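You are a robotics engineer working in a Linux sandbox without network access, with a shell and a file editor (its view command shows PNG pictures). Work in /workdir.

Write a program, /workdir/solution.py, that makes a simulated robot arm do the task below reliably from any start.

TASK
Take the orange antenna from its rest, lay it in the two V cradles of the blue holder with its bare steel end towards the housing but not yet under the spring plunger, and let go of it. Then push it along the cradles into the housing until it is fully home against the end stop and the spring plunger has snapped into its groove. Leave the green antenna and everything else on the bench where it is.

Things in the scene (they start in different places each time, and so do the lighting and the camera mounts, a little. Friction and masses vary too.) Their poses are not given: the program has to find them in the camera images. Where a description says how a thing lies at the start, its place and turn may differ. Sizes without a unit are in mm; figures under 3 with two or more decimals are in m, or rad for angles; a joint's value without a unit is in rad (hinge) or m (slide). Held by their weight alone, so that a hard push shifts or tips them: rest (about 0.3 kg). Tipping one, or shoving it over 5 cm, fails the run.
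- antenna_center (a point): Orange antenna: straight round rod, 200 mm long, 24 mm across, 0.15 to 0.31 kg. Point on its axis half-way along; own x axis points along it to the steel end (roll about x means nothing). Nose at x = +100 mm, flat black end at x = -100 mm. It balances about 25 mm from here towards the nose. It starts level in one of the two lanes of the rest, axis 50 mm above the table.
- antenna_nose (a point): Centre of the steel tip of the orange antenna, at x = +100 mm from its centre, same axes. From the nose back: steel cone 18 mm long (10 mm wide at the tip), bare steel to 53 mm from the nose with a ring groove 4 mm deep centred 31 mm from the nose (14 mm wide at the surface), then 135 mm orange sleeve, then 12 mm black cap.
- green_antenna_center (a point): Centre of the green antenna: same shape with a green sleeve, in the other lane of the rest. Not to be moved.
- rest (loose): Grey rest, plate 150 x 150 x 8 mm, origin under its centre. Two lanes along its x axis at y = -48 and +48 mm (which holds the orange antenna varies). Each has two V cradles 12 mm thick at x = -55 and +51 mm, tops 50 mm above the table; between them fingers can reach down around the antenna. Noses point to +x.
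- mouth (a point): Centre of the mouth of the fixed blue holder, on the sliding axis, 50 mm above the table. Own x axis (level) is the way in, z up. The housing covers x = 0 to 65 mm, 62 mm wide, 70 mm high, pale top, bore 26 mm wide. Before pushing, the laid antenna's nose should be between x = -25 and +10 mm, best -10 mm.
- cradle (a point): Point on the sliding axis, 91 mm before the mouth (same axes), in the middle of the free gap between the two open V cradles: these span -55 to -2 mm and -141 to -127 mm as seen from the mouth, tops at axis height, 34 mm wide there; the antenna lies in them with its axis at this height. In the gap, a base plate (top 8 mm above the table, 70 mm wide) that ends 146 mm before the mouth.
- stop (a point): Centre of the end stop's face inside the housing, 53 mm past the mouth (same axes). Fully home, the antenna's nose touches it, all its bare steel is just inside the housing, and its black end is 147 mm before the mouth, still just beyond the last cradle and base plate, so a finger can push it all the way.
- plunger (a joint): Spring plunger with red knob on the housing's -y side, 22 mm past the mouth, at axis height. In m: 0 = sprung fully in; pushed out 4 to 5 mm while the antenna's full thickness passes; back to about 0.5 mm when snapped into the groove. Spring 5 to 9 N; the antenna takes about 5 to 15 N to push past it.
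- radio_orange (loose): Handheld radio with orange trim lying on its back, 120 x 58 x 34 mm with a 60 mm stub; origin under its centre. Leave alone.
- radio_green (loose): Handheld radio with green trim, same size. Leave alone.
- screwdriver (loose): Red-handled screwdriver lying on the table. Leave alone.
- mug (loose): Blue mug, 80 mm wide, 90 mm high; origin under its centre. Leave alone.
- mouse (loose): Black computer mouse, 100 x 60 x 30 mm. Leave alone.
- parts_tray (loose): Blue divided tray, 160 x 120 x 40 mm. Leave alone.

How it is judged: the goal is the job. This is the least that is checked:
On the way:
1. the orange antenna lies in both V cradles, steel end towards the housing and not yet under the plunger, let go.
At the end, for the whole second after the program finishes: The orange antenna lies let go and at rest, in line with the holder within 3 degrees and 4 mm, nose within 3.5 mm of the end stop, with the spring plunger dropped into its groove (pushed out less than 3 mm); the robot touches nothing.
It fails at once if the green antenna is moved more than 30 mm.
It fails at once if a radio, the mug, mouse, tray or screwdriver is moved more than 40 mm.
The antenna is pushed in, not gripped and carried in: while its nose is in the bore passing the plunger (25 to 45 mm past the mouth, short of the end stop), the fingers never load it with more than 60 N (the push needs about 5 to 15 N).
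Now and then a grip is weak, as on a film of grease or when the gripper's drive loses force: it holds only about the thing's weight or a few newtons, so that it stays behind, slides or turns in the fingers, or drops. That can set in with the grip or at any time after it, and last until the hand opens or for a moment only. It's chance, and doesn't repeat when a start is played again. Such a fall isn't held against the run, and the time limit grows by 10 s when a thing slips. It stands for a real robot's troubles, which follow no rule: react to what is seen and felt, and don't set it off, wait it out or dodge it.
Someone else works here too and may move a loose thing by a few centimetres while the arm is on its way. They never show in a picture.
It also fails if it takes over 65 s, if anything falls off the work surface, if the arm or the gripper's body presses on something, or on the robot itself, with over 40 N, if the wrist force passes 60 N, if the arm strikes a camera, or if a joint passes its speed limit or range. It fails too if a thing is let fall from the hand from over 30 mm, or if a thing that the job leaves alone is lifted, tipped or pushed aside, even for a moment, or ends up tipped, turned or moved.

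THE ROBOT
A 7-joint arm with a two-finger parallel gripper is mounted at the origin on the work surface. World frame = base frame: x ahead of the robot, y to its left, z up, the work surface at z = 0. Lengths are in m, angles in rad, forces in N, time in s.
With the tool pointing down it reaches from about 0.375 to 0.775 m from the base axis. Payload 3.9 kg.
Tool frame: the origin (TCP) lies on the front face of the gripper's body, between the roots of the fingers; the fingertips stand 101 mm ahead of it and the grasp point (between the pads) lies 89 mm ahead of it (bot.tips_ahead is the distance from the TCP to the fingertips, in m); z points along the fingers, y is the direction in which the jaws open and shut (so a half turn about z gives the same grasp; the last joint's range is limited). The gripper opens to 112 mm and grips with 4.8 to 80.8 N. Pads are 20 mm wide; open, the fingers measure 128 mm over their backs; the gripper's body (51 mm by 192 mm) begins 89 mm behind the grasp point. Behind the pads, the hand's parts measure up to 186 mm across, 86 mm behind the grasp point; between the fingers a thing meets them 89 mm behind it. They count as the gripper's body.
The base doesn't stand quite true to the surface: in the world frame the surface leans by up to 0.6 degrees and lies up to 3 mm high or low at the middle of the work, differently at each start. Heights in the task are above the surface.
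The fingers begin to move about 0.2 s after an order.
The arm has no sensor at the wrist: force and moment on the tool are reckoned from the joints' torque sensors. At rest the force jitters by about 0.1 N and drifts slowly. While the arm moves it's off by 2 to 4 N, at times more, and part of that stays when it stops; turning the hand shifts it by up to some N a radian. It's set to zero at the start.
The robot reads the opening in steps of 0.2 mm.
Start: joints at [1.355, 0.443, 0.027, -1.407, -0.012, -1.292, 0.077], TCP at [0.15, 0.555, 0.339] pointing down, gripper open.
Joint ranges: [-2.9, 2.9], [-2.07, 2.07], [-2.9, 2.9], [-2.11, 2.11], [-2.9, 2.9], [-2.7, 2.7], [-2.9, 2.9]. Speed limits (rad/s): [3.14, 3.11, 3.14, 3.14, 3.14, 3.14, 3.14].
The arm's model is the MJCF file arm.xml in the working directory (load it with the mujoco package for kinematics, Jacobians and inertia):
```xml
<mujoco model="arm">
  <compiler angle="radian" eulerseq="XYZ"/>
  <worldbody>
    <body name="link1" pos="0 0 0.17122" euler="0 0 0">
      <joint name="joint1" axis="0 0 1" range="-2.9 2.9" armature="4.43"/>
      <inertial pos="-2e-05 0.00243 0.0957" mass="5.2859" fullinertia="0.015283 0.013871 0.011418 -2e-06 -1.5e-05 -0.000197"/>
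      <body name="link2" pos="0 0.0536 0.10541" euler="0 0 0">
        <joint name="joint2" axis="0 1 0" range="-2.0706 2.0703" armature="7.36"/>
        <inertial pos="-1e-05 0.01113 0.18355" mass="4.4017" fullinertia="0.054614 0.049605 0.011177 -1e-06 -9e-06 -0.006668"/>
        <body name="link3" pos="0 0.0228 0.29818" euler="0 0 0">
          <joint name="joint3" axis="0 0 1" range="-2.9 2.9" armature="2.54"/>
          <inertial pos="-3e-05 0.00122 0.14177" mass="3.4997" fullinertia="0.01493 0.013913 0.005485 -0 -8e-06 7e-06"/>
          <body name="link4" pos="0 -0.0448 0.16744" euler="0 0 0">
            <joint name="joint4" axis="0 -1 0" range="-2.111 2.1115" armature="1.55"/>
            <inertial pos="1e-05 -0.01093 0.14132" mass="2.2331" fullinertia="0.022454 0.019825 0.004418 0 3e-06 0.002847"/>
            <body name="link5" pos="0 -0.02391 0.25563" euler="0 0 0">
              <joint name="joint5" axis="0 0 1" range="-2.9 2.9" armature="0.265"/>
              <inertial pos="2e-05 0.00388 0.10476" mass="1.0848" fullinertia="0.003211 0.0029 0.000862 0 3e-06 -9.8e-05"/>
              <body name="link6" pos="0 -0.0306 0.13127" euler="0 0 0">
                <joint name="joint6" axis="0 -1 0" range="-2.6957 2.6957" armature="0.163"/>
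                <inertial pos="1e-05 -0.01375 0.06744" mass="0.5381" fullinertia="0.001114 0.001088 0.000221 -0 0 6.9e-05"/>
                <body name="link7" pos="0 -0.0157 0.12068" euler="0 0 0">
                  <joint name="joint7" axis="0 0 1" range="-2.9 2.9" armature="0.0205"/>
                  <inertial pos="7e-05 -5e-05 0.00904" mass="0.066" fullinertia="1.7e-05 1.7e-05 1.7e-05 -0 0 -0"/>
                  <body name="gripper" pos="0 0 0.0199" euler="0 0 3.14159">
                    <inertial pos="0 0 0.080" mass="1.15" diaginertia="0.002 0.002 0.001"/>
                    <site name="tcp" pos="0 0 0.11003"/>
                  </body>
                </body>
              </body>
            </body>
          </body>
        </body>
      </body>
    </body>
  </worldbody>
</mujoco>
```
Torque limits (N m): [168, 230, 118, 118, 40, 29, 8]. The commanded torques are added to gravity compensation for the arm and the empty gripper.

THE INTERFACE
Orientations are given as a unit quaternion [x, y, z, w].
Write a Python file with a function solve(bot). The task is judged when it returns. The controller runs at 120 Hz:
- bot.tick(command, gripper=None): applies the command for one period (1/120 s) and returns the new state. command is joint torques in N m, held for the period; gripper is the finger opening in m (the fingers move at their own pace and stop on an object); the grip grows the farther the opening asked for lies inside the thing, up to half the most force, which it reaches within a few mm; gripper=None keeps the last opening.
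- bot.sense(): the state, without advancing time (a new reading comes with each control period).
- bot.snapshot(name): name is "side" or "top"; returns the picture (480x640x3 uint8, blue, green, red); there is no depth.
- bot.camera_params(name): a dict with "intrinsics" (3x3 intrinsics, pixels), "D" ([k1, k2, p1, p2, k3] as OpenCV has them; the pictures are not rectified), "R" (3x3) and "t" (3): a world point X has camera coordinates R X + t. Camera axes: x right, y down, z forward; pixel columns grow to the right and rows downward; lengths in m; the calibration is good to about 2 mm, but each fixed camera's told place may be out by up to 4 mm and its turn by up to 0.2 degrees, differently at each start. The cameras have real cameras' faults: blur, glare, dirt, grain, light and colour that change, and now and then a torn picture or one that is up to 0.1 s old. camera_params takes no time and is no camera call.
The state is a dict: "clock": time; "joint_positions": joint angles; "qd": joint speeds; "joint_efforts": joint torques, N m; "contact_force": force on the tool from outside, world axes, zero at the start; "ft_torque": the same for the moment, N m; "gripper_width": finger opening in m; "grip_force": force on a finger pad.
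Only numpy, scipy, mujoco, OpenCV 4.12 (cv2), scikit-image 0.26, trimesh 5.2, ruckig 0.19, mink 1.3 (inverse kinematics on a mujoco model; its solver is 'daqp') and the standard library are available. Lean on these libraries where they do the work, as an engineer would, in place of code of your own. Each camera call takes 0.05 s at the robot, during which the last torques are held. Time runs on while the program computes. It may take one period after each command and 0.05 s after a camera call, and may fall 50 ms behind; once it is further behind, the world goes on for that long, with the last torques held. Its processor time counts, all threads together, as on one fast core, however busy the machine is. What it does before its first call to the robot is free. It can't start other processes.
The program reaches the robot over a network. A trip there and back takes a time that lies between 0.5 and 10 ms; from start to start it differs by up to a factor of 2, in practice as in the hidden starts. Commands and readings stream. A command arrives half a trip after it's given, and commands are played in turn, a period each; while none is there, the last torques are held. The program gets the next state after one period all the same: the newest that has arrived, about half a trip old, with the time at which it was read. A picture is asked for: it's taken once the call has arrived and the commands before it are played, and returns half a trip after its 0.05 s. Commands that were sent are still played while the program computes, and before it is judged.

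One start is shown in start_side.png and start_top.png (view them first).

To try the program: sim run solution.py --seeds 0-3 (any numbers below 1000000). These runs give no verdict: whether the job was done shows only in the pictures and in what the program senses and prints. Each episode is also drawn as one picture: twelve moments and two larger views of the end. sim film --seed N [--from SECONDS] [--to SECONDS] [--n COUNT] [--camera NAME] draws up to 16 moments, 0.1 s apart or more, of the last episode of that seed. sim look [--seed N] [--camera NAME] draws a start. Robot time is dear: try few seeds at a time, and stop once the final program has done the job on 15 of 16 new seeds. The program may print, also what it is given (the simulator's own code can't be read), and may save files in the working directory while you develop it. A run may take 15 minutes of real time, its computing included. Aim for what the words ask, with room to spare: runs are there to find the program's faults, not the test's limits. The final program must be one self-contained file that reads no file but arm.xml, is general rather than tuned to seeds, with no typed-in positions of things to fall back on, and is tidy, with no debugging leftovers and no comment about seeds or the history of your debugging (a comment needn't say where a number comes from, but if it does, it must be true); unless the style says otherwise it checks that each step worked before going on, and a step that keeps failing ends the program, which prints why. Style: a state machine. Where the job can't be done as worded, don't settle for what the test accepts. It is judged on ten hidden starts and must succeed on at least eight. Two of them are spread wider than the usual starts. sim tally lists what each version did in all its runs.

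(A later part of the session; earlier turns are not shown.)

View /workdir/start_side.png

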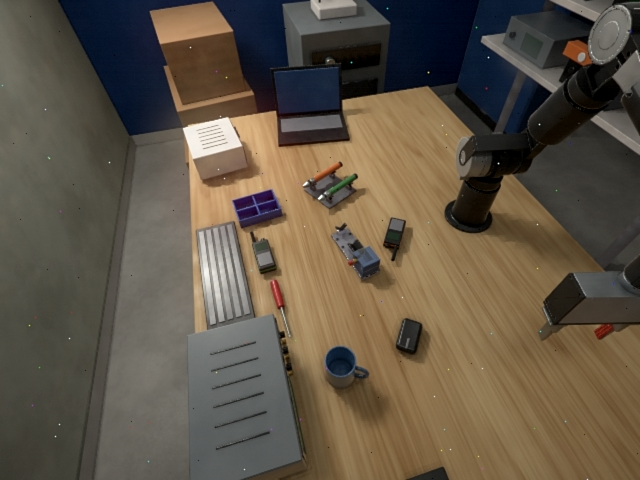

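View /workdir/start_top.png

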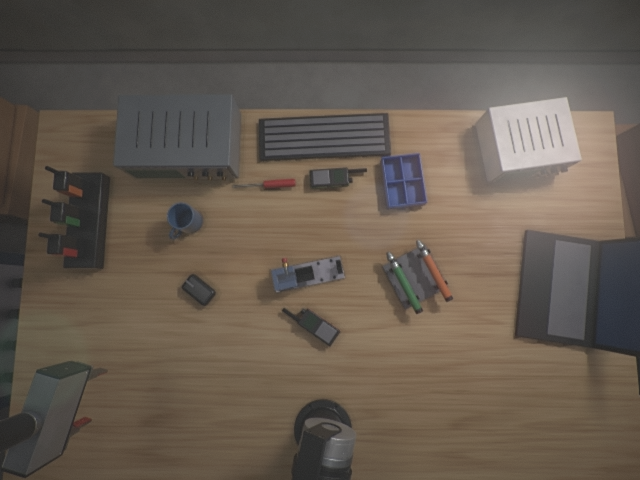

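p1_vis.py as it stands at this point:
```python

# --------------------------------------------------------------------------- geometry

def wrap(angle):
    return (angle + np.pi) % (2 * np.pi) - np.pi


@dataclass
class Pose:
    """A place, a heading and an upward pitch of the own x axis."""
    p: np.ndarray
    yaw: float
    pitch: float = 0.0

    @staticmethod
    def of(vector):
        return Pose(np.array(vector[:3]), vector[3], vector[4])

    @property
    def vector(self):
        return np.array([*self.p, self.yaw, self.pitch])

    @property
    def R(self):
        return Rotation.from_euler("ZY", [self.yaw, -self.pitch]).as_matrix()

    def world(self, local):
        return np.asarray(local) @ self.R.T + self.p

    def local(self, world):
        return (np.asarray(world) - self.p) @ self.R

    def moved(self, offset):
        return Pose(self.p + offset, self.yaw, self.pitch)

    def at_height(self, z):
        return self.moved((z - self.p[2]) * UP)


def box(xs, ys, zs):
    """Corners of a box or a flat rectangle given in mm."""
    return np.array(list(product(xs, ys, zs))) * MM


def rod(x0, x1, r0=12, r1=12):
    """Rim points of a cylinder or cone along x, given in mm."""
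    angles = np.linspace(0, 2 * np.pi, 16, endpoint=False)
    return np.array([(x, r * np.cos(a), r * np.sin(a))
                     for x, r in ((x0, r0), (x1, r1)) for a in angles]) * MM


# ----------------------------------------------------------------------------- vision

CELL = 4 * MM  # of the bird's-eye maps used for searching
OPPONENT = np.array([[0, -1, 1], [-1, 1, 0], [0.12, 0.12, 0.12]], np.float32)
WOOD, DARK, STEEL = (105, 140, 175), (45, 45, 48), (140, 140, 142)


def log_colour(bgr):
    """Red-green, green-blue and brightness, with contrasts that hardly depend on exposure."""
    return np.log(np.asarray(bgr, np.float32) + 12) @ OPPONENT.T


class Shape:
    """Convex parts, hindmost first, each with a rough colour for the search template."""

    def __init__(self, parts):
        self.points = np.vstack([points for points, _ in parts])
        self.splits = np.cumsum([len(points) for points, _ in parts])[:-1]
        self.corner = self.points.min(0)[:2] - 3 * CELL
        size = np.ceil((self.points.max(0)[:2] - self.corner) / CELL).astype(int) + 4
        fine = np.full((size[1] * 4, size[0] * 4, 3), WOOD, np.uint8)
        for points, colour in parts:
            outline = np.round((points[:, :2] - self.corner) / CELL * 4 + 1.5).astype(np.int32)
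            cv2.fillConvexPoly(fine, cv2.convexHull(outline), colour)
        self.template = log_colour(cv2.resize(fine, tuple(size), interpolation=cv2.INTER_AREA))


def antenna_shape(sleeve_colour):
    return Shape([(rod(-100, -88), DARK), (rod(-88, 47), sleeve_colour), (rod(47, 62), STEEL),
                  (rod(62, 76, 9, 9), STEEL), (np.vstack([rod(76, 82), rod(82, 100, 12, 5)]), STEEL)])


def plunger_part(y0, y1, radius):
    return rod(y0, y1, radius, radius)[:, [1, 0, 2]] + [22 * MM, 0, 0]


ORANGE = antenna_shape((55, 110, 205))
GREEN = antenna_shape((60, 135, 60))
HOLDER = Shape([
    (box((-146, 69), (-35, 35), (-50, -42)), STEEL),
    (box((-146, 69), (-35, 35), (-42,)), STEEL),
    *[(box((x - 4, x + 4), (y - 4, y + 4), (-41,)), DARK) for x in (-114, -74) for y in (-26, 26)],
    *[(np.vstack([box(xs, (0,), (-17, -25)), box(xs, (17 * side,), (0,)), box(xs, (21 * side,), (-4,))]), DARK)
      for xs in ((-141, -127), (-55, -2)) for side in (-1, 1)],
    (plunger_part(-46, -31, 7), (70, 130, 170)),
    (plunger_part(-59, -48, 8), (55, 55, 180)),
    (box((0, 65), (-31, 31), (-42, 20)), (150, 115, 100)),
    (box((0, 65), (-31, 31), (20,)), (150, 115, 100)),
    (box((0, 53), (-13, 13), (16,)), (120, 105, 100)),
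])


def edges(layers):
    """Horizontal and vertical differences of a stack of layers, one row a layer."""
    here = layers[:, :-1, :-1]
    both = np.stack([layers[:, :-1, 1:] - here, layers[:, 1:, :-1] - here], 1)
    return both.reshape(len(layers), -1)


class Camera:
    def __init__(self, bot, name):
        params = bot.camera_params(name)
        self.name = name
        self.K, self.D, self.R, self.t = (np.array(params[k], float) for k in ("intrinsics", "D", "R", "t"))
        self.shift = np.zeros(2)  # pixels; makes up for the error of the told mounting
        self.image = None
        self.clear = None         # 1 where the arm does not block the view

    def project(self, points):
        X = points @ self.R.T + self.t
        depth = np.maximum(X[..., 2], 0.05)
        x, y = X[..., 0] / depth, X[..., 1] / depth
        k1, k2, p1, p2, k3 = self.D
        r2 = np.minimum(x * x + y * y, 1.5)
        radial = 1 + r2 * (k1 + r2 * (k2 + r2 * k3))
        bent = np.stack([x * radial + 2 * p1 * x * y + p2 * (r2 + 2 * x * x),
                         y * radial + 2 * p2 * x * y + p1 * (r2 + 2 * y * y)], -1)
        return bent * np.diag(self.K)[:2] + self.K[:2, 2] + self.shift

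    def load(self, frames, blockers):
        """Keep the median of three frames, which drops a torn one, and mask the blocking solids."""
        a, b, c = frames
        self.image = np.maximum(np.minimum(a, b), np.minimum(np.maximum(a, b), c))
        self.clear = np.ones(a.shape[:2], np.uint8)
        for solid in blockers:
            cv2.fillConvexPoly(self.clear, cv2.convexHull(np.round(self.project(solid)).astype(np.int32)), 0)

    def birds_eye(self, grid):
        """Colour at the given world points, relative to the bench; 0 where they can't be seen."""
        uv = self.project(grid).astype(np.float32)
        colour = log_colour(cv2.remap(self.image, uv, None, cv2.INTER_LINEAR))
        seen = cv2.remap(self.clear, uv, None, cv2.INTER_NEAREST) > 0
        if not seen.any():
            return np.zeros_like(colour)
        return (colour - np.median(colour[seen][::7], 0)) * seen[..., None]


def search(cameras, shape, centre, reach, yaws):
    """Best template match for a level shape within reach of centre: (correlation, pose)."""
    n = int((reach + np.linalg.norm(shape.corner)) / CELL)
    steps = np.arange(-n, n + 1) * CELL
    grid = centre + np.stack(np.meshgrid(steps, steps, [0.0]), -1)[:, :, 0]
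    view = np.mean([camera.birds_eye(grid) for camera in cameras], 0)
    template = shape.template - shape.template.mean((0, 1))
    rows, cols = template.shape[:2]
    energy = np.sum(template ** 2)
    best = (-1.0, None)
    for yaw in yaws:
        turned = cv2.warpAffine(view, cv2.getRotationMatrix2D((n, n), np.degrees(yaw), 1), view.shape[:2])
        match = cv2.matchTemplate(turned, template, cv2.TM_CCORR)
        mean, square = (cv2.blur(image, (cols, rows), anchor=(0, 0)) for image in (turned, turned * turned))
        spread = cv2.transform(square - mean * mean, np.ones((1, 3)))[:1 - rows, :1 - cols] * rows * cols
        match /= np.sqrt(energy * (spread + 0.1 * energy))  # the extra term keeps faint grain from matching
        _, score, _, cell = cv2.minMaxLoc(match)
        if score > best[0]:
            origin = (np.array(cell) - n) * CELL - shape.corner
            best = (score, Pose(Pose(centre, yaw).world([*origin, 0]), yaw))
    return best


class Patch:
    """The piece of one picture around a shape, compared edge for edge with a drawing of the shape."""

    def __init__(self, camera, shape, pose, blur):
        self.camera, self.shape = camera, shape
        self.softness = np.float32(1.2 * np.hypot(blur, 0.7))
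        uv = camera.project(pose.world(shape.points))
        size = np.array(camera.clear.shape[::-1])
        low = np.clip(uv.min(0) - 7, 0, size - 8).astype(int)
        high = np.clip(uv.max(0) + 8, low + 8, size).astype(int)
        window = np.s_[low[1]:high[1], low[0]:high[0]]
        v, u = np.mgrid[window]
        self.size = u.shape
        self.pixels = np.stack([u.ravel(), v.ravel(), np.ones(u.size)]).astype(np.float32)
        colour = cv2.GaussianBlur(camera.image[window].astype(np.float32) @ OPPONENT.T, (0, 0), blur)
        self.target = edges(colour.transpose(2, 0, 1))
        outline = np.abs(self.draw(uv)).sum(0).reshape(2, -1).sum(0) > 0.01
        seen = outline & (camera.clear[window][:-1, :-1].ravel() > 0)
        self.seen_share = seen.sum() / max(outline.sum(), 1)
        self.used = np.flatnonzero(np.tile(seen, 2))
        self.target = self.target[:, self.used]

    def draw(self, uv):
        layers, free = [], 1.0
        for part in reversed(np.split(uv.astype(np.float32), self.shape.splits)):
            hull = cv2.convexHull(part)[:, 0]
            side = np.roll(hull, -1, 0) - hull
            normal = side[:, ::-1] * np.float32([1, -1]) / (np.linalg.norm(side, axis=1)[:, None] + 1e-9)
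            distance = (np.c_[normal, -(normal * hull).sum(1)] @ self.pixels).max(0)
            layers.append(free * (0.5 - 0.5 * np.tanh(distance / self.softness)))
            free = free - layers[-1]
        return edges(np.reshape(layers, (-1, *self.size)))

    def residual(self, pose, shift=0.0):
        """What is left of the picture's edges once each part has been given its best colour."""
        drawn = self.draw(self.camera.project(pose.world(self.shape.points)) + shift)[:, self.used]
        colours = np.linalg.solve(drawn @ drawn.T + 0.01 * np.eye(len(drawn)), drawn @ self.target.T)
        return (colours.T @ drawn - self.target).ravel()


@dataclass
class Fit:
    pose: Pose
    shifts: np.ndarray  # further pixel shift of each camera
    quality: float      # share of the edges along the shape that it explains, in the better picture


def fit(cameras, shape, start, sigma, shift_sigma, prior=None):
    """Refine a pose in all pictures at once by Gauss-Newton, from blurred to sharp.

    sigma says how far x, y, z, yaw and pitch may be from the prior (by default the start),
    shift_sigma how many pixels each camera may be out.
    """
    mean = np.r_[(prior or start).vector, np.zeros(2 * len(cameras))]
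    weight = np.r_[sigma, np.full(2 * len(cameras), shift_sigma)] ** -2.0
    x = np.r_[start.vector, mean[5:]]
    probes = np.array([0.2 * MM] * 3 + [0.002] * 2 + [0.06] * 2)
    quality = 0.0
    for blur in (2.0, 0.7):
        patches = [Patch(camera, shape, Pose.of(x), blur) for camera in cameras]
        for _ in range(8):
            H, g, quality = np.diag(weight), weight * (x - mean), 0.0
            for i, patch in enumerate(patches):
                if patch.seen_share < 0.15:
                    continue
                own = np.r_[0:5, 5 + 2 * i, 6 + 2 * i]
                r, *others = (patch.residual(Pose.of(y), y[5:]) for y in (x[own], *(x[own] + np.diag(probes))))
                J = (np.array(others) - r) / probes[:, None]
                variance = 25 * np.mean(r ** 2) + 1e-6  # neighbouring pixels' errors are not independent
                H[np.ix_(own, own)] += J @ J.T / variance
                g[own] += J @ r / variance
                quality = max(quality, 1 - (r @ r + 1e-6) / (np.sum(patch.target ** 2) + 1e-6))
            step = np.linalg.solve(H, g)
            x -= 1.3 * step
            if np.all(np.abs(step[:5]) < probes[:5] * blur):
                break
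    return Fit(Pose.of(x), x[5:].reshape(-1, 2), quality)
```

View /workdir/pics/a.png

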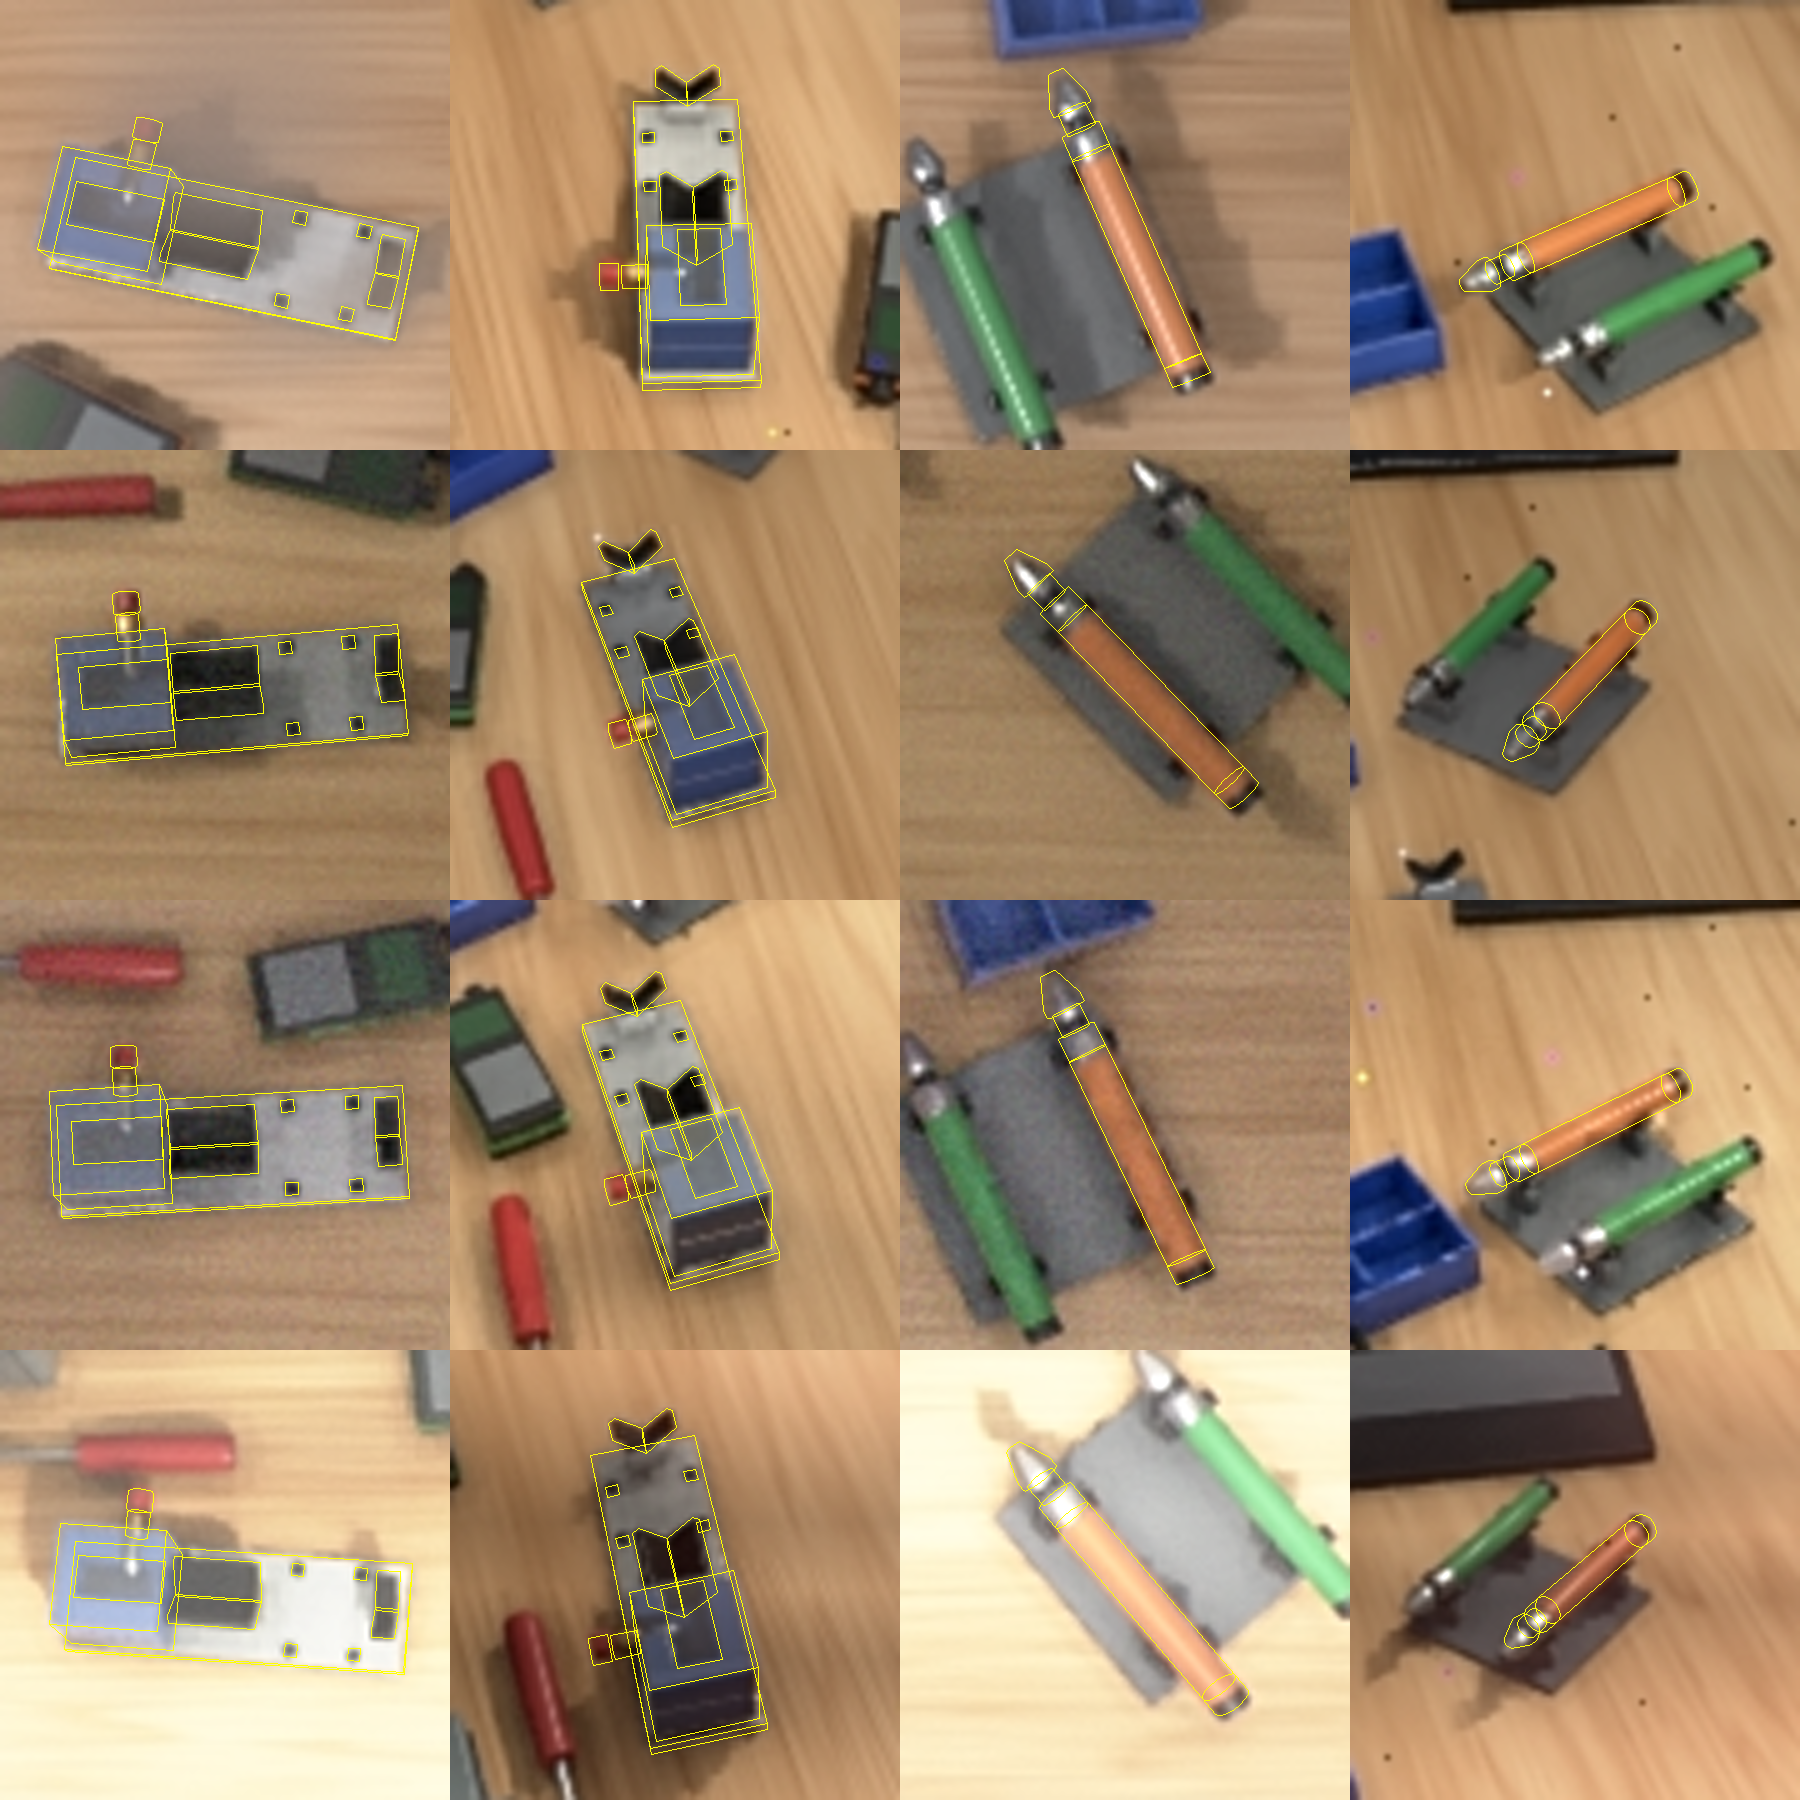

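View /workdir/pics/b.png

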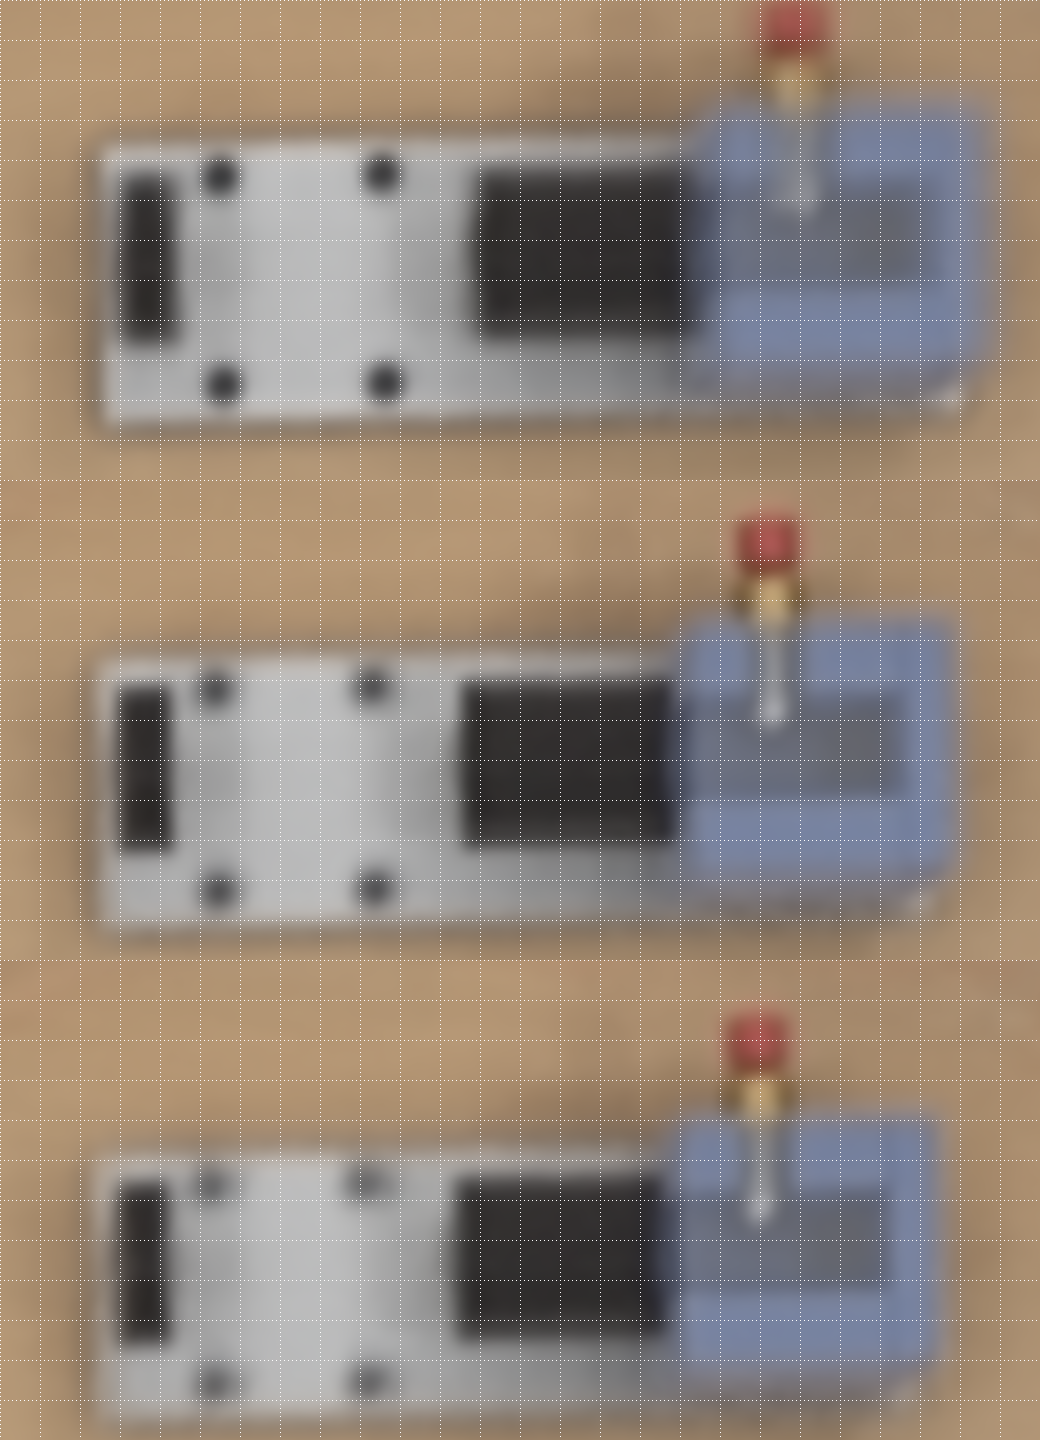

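```bash
cd /workdir; python - <<'E'
s=open('p1_vis.py').read()
a=s.index("    probes = np.array");b=s.index("    return Fit(")
s=s[:a]+'''    settled = np.array([0.1 * MM] * 3 + [0.001] * 2)
    quality = 0.0
    for blur in (2.0, 0.7):
        patches = [Patch(camera, shape, Pose.of(x), x[5 + 2 * i:7 + 2 * i], blur)
                   for i, camera in enumerate(cameras)]
        for _ in range(10):
            H, g, quality = np.diag(weight), weight * (x - mean), 0.0
            for i, patch in enumerate(patches):
                if patch.seen_share < 0.15:
                    continue
                own = np.r_[0:5, 5 + 2 * i, 6 + 2 * i]
                r, J = patch.linearise(x[own])
                variance = 25 * np.mean(r ** 2) + 1e-6  # neighbouring pixels' errors are not independent
                H[np.ix_(own, own)] += J @ J.T / variance
                g[own] += J @ r / variance
                quality = max(quality, 1 - (r @ r + 1e-6) / (np.sum(patch.target ** 2) + 1e-6))
            step = np.linalg.solve(H, g)
            x -= step
            if np.all(np.abs(step[:5]) < settled * blur):
                break
'''+s[b:]
a=s.index("    def residual(");b=s.index("@dataclass\nclass Fit")
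s=s[:a]+'''    def residual(self, x):
        """What is left of the picture's edges once each part has been given its best colour."""
        drawn = self.draw(self.camera.project(Pose.of(x).world(self.shape.points)) + x[5:])[:, self.used]
        colours = np.linalg.solve(drawn @ drawn.T + 0.01 * np.eye(len(drawn)), drawn @ self.target.T)
        return (colours.T @ drawn - self.target).ravel()

    def linearise(self, x):
        """Residual and its derivatives by x = (place, yaw, pitch, pixel shift)."""
        probes = np.diag([0, 0, 0, 0.004, 0.004, 0.1, 0.1])[3:]
        J = np.array([(self.residual(x + h) - self.residual(x - h)) / (2 * h.sum()) for h in probes])
        middle = Pose.of(x).world(self.shape.points.mean(0))
        pixels_per_m = (self.camera.project(middle + MM * np.eye(3)) - self.camera.project(middle)) / MM
        return self.residual(x), np.vstack([pixels_per_m @ J[2:], J])


'''+s[b:]
s=s.replace("shape, pose, blur):","shape, pose, shift, blur):").replace("uv = camera.project(pose.world(shape.points))\n","uv = camera.project(pose.world(shape.points)) + shift\n")
s=s.replace("(-114, -74)","(-115, -75)").replace("plunger_part(-59, -48, 8)","plunger_part(-60, -46, 8)").replace("plunger_part(-46, -31, 7)","plunger_part(-44, -31, 8)")
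open('p1_vis.py','w').write(s)
E
OMP_NUM_THREADS=1 OPENBLAS_NUM_THREADS=1 python tv.py
```

View /workdir/pics/b.png

```text
 0 | 0.73 q0.70 [536.7 141.   50.3] 76.9 dy0.2 [-0.  -0.7  0.7 -0.3] t0.47 0.25 | 0.65 q0.70 [ 561.2 -252.1   49.3] 21.8 p0.5 t0.42 0.09 | 0.71 q0.71 [ 524.1 -163.5   51.2] 21.8 p0.8 t0.42 0.10
 1 | 0.76 q0.73 [608.  256.5  50. ] 105.3 dy0.7 [-0.5  1.2 -1.2 -0.2] t0.50 0.33 | 0.64 q0.76 [ 521.9 -366.    53. ] 38.5 p0.4 t0.40 0.13 | 0.69 q0.70 [ 577.9 -442.9   53.1] 38.5 p-0.0 t0.38 0.12
 2 | 0.77 q0.69 [592.5  38.2  49.4] 95.1 dy0.6 [ 0.6  0.3 -0.2  0.9] | 0.68 q0.68 [ 460.5 -254.8   47.9] 44.2 p0.4 | 0.72 q0.70 [ 523.1 -328.1   47.8] 44.2 p-0.0
 3 | 0.74 q0.73 [522.4  27.8  49.6] 92.9 dy0.5 [0.5 0.1 0.  0.7] | 0.70 q0.67 [ 393.6 -286.4   52.7] 14.4 p0.3 | 0.74 q0.74 [ 374.1 -193.    52.3] 14.7 p1.4
 4 | 0.81 q0.77 [556.   34.5  50.4] 80.4 dy0.2 [-0.5  0.  -0.2 -0.6] | 0.62 q0.77 [ 446.8 -348.7   53.3] 22.5 p1.1 | 0.71 q0.70 [ 485.8 -436.3   52.7] 22.5 p0.7
 5 | 0.78 q0.72 [649.8 212.5  49.6] 82.7 dy0.2 [ 0.4  0.2 -0.1  0.5] | 0.64 q0.69 [ 455.2 -263.7   48.3] 16.6 p-0.1 | 0.70 q0.74 [ 421.6 -174.    50.7] 17.0 p0.7
 6 | 0.77 q0.72 [600.4  81.7  49.6] 93.0 dy0.4 [ 0.3  0.3 -0.2  0.5] | 0.62 q0.67 [ 560.6 -269.    54.1] 25.1 p0.4 | 0.66 q0.72 [ 527.  -179.5   53.9] 25.2 p0.9
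 7 | 0.77 q0.75 [588.6 164.9  49.8] 76.0 dy0.2 [ 0.3 -0.1  0.2  0.2] | 0.68 q0.60 [ 466.9 -472.    51.4] 30.0 p-0.5 | 0.74 q0.71 [ 424.7 -386.9   50. ] 30.6 p1.4
 8 | 0.74 q0.76 [646.1   6.5  50.1] 78.2 dy0.1 [-0.  -0.2  0.2 -0.1] | 0.65 q0.72 [ 474.3 -190.2   55.3] 22.4 p0.9 | 0.70 q0.69 [ 510.2 -279.5   53.9] 22.3 p0.1
 9 | 0.75 q0.70 [535.4 175.9  49.3] 99.5 dy0.6 [ 0.9 -0.2  0.4  1. ] | 0.64 q0.64 [ 626.9 -265.8   47.9] 65.6 p-0.2 | 0.74 q0.78 [ 539.6 -225.7   49.7] 65.8 p0.2
10 | 0.74 q0.76 [424.1 168.8  49.7] 92.3 dy0.0 [ 0.5 -0.3  0.4  0.5] | 0.65 q0.71 [ 429.3 -293.2   50.3] 32.4 p0.1 | 0.70 q0.66 [ 377.8 -212.9   51.6] 32.5 p0.1
11 | 0.70 q0.68 [619.3 191.2  49.4] 84.6 dy0.8 [ 0.2  1.5 -1.3  0.6] | 0.54 q0.59 [ 420.8 -367.6   53.4] 39.0 p1.6 | 0.67 q0.70 [ 478.7 -443.2   54.1] 39.3 p1.5
12 | 0.74 q0.69 [639.5 134.6  50.1] 79.1 dy-0.1 [-0.3  0.5 -0.6 -0.3] | 0.67 q0.61 [ 533.8 -283.    56.7] 21.9 p0.5 | 0.73 q0.63 [ 557.4 -376.4   56.7] 21.9 p0.8
13 | 0.80 q0.72 [569.8 121.4  50.8] 81.9 dy0.4 [-0.6 -1.   0.9 -1. ] | 0.69 q0.74 [ 527.4 -175.6   52.3] 22.1 p0.7 | 0.75 q0.67 [ 551.  -270.1   50.6] 21.8 p-0.3
14 | 0.73 q0.69 [571.2  51.   49.9] 106.9 dy0.9 [-0.3  0.9 -1.  -0.1] | 0.64 q0.67 [ 492.9 -328.4   53. ] 26.1 p-0.2 | 0.72 q0.73 [ 450.  -242.3   55.7] 26.5 p1.5
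15 | 0.76 q0.69 [595.8 136.2  49.8] 74.4 dy0.0 [ 0.4 -0.1  0.2  0.4] | 0.70 q0.71 [ 379.8 -234.2   50.3] 19.9 p1.0 | 0.76 q0.63 [ 413.2 -324.3   47.8] 19.5 p0.2
16 | 0.71 q0.73 [532.8 161.3  49.6] 105.2 dy0.6 [-0.   1.1 -1.   0.4] | 0.59 q0.71 [ 482.5 -431.1   53.3] 47.0 p-0.1 | 0.64 q0.54 [ 516.6 -526.5   66.8] 227.3 p-0.1
17 | 0.79 q0.74 [606.1 159.   50.5] 85.6 dy0.6 [-1.   0.9 -1.1 -0.9] | 0.64 q0.66 [ 382.7 -321.5   47.8] 31.6 p0.2 | 0.71 q0.71 [ 424.3 -408.6   47.4] 31.8 p0.3
18 | 0.77 q0.74 [615.5 126.3  49.8] 75.8 dy0.0 [ 0.3 -0.   0.1  0.3] | 0.67 q0.74 [ 429.2 -375.3   50.2] 1.6 p0.3 | 0.75 q0.76 [ 438.5 -470.    51.5] 2.1 p1.5
19 | 0.72 q0.73 [639.6  99.3  50.1] 75.2 dy0.4 [-0.  -0.   0.  -0.1] | 0.63 q0.64 [ 494.4 -350.1   50.2] 4.8 p1.3 | 0.67 q0.59 [ 502.5 -445.6   49.4] 4.9 p1.6
20 | 0.75 q0.74 [619.7 140.4  49.7] 96.9 dy0.5 [ 0.1  0.7 -0.6  0.3] | 0.56 q0.65 [ 477.  -359.5   54.7] 42.2 p1.0 | 0.69 q0.72 [ 409.8 -291.5   52.4] 42.2 p0.7
21 | 0.77 q0.71 [640.9  53.4  50.4] 76.0 dy-0.3 [-0.1 -0.9  0.9 -0.4] | 0.65 q0.67 [ 433.6 -279.    53.3] 34.2 p-0.5 | 0.71 q0.66 [ 378.9 -199.9   55.8] 34.5 p1.0
22 | 0.78 q0.69 [542.  230.5  49.6] 93.9 dy0.5 [0.4 0.  0.1 0.5] | 0.71 q0.66 [ 427.2 -430.5   54.4] 11.9 p-0.2 | 0.71 q0.72 [ 407.8 -337.    54.9] 12.2 p0.6
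23 | 0.78 q0.75 [502.4 175.1  50.2] 76.6 dy-0.1 [-0.2 -0.1 -0.  -0.3] | 0.72 q0.73 [ 500.6 -286.2   54.9] 10.9 p0.1 | 0.74 q0.65 [ 509.1 -382.    55.1] 11.1 p0.5
```

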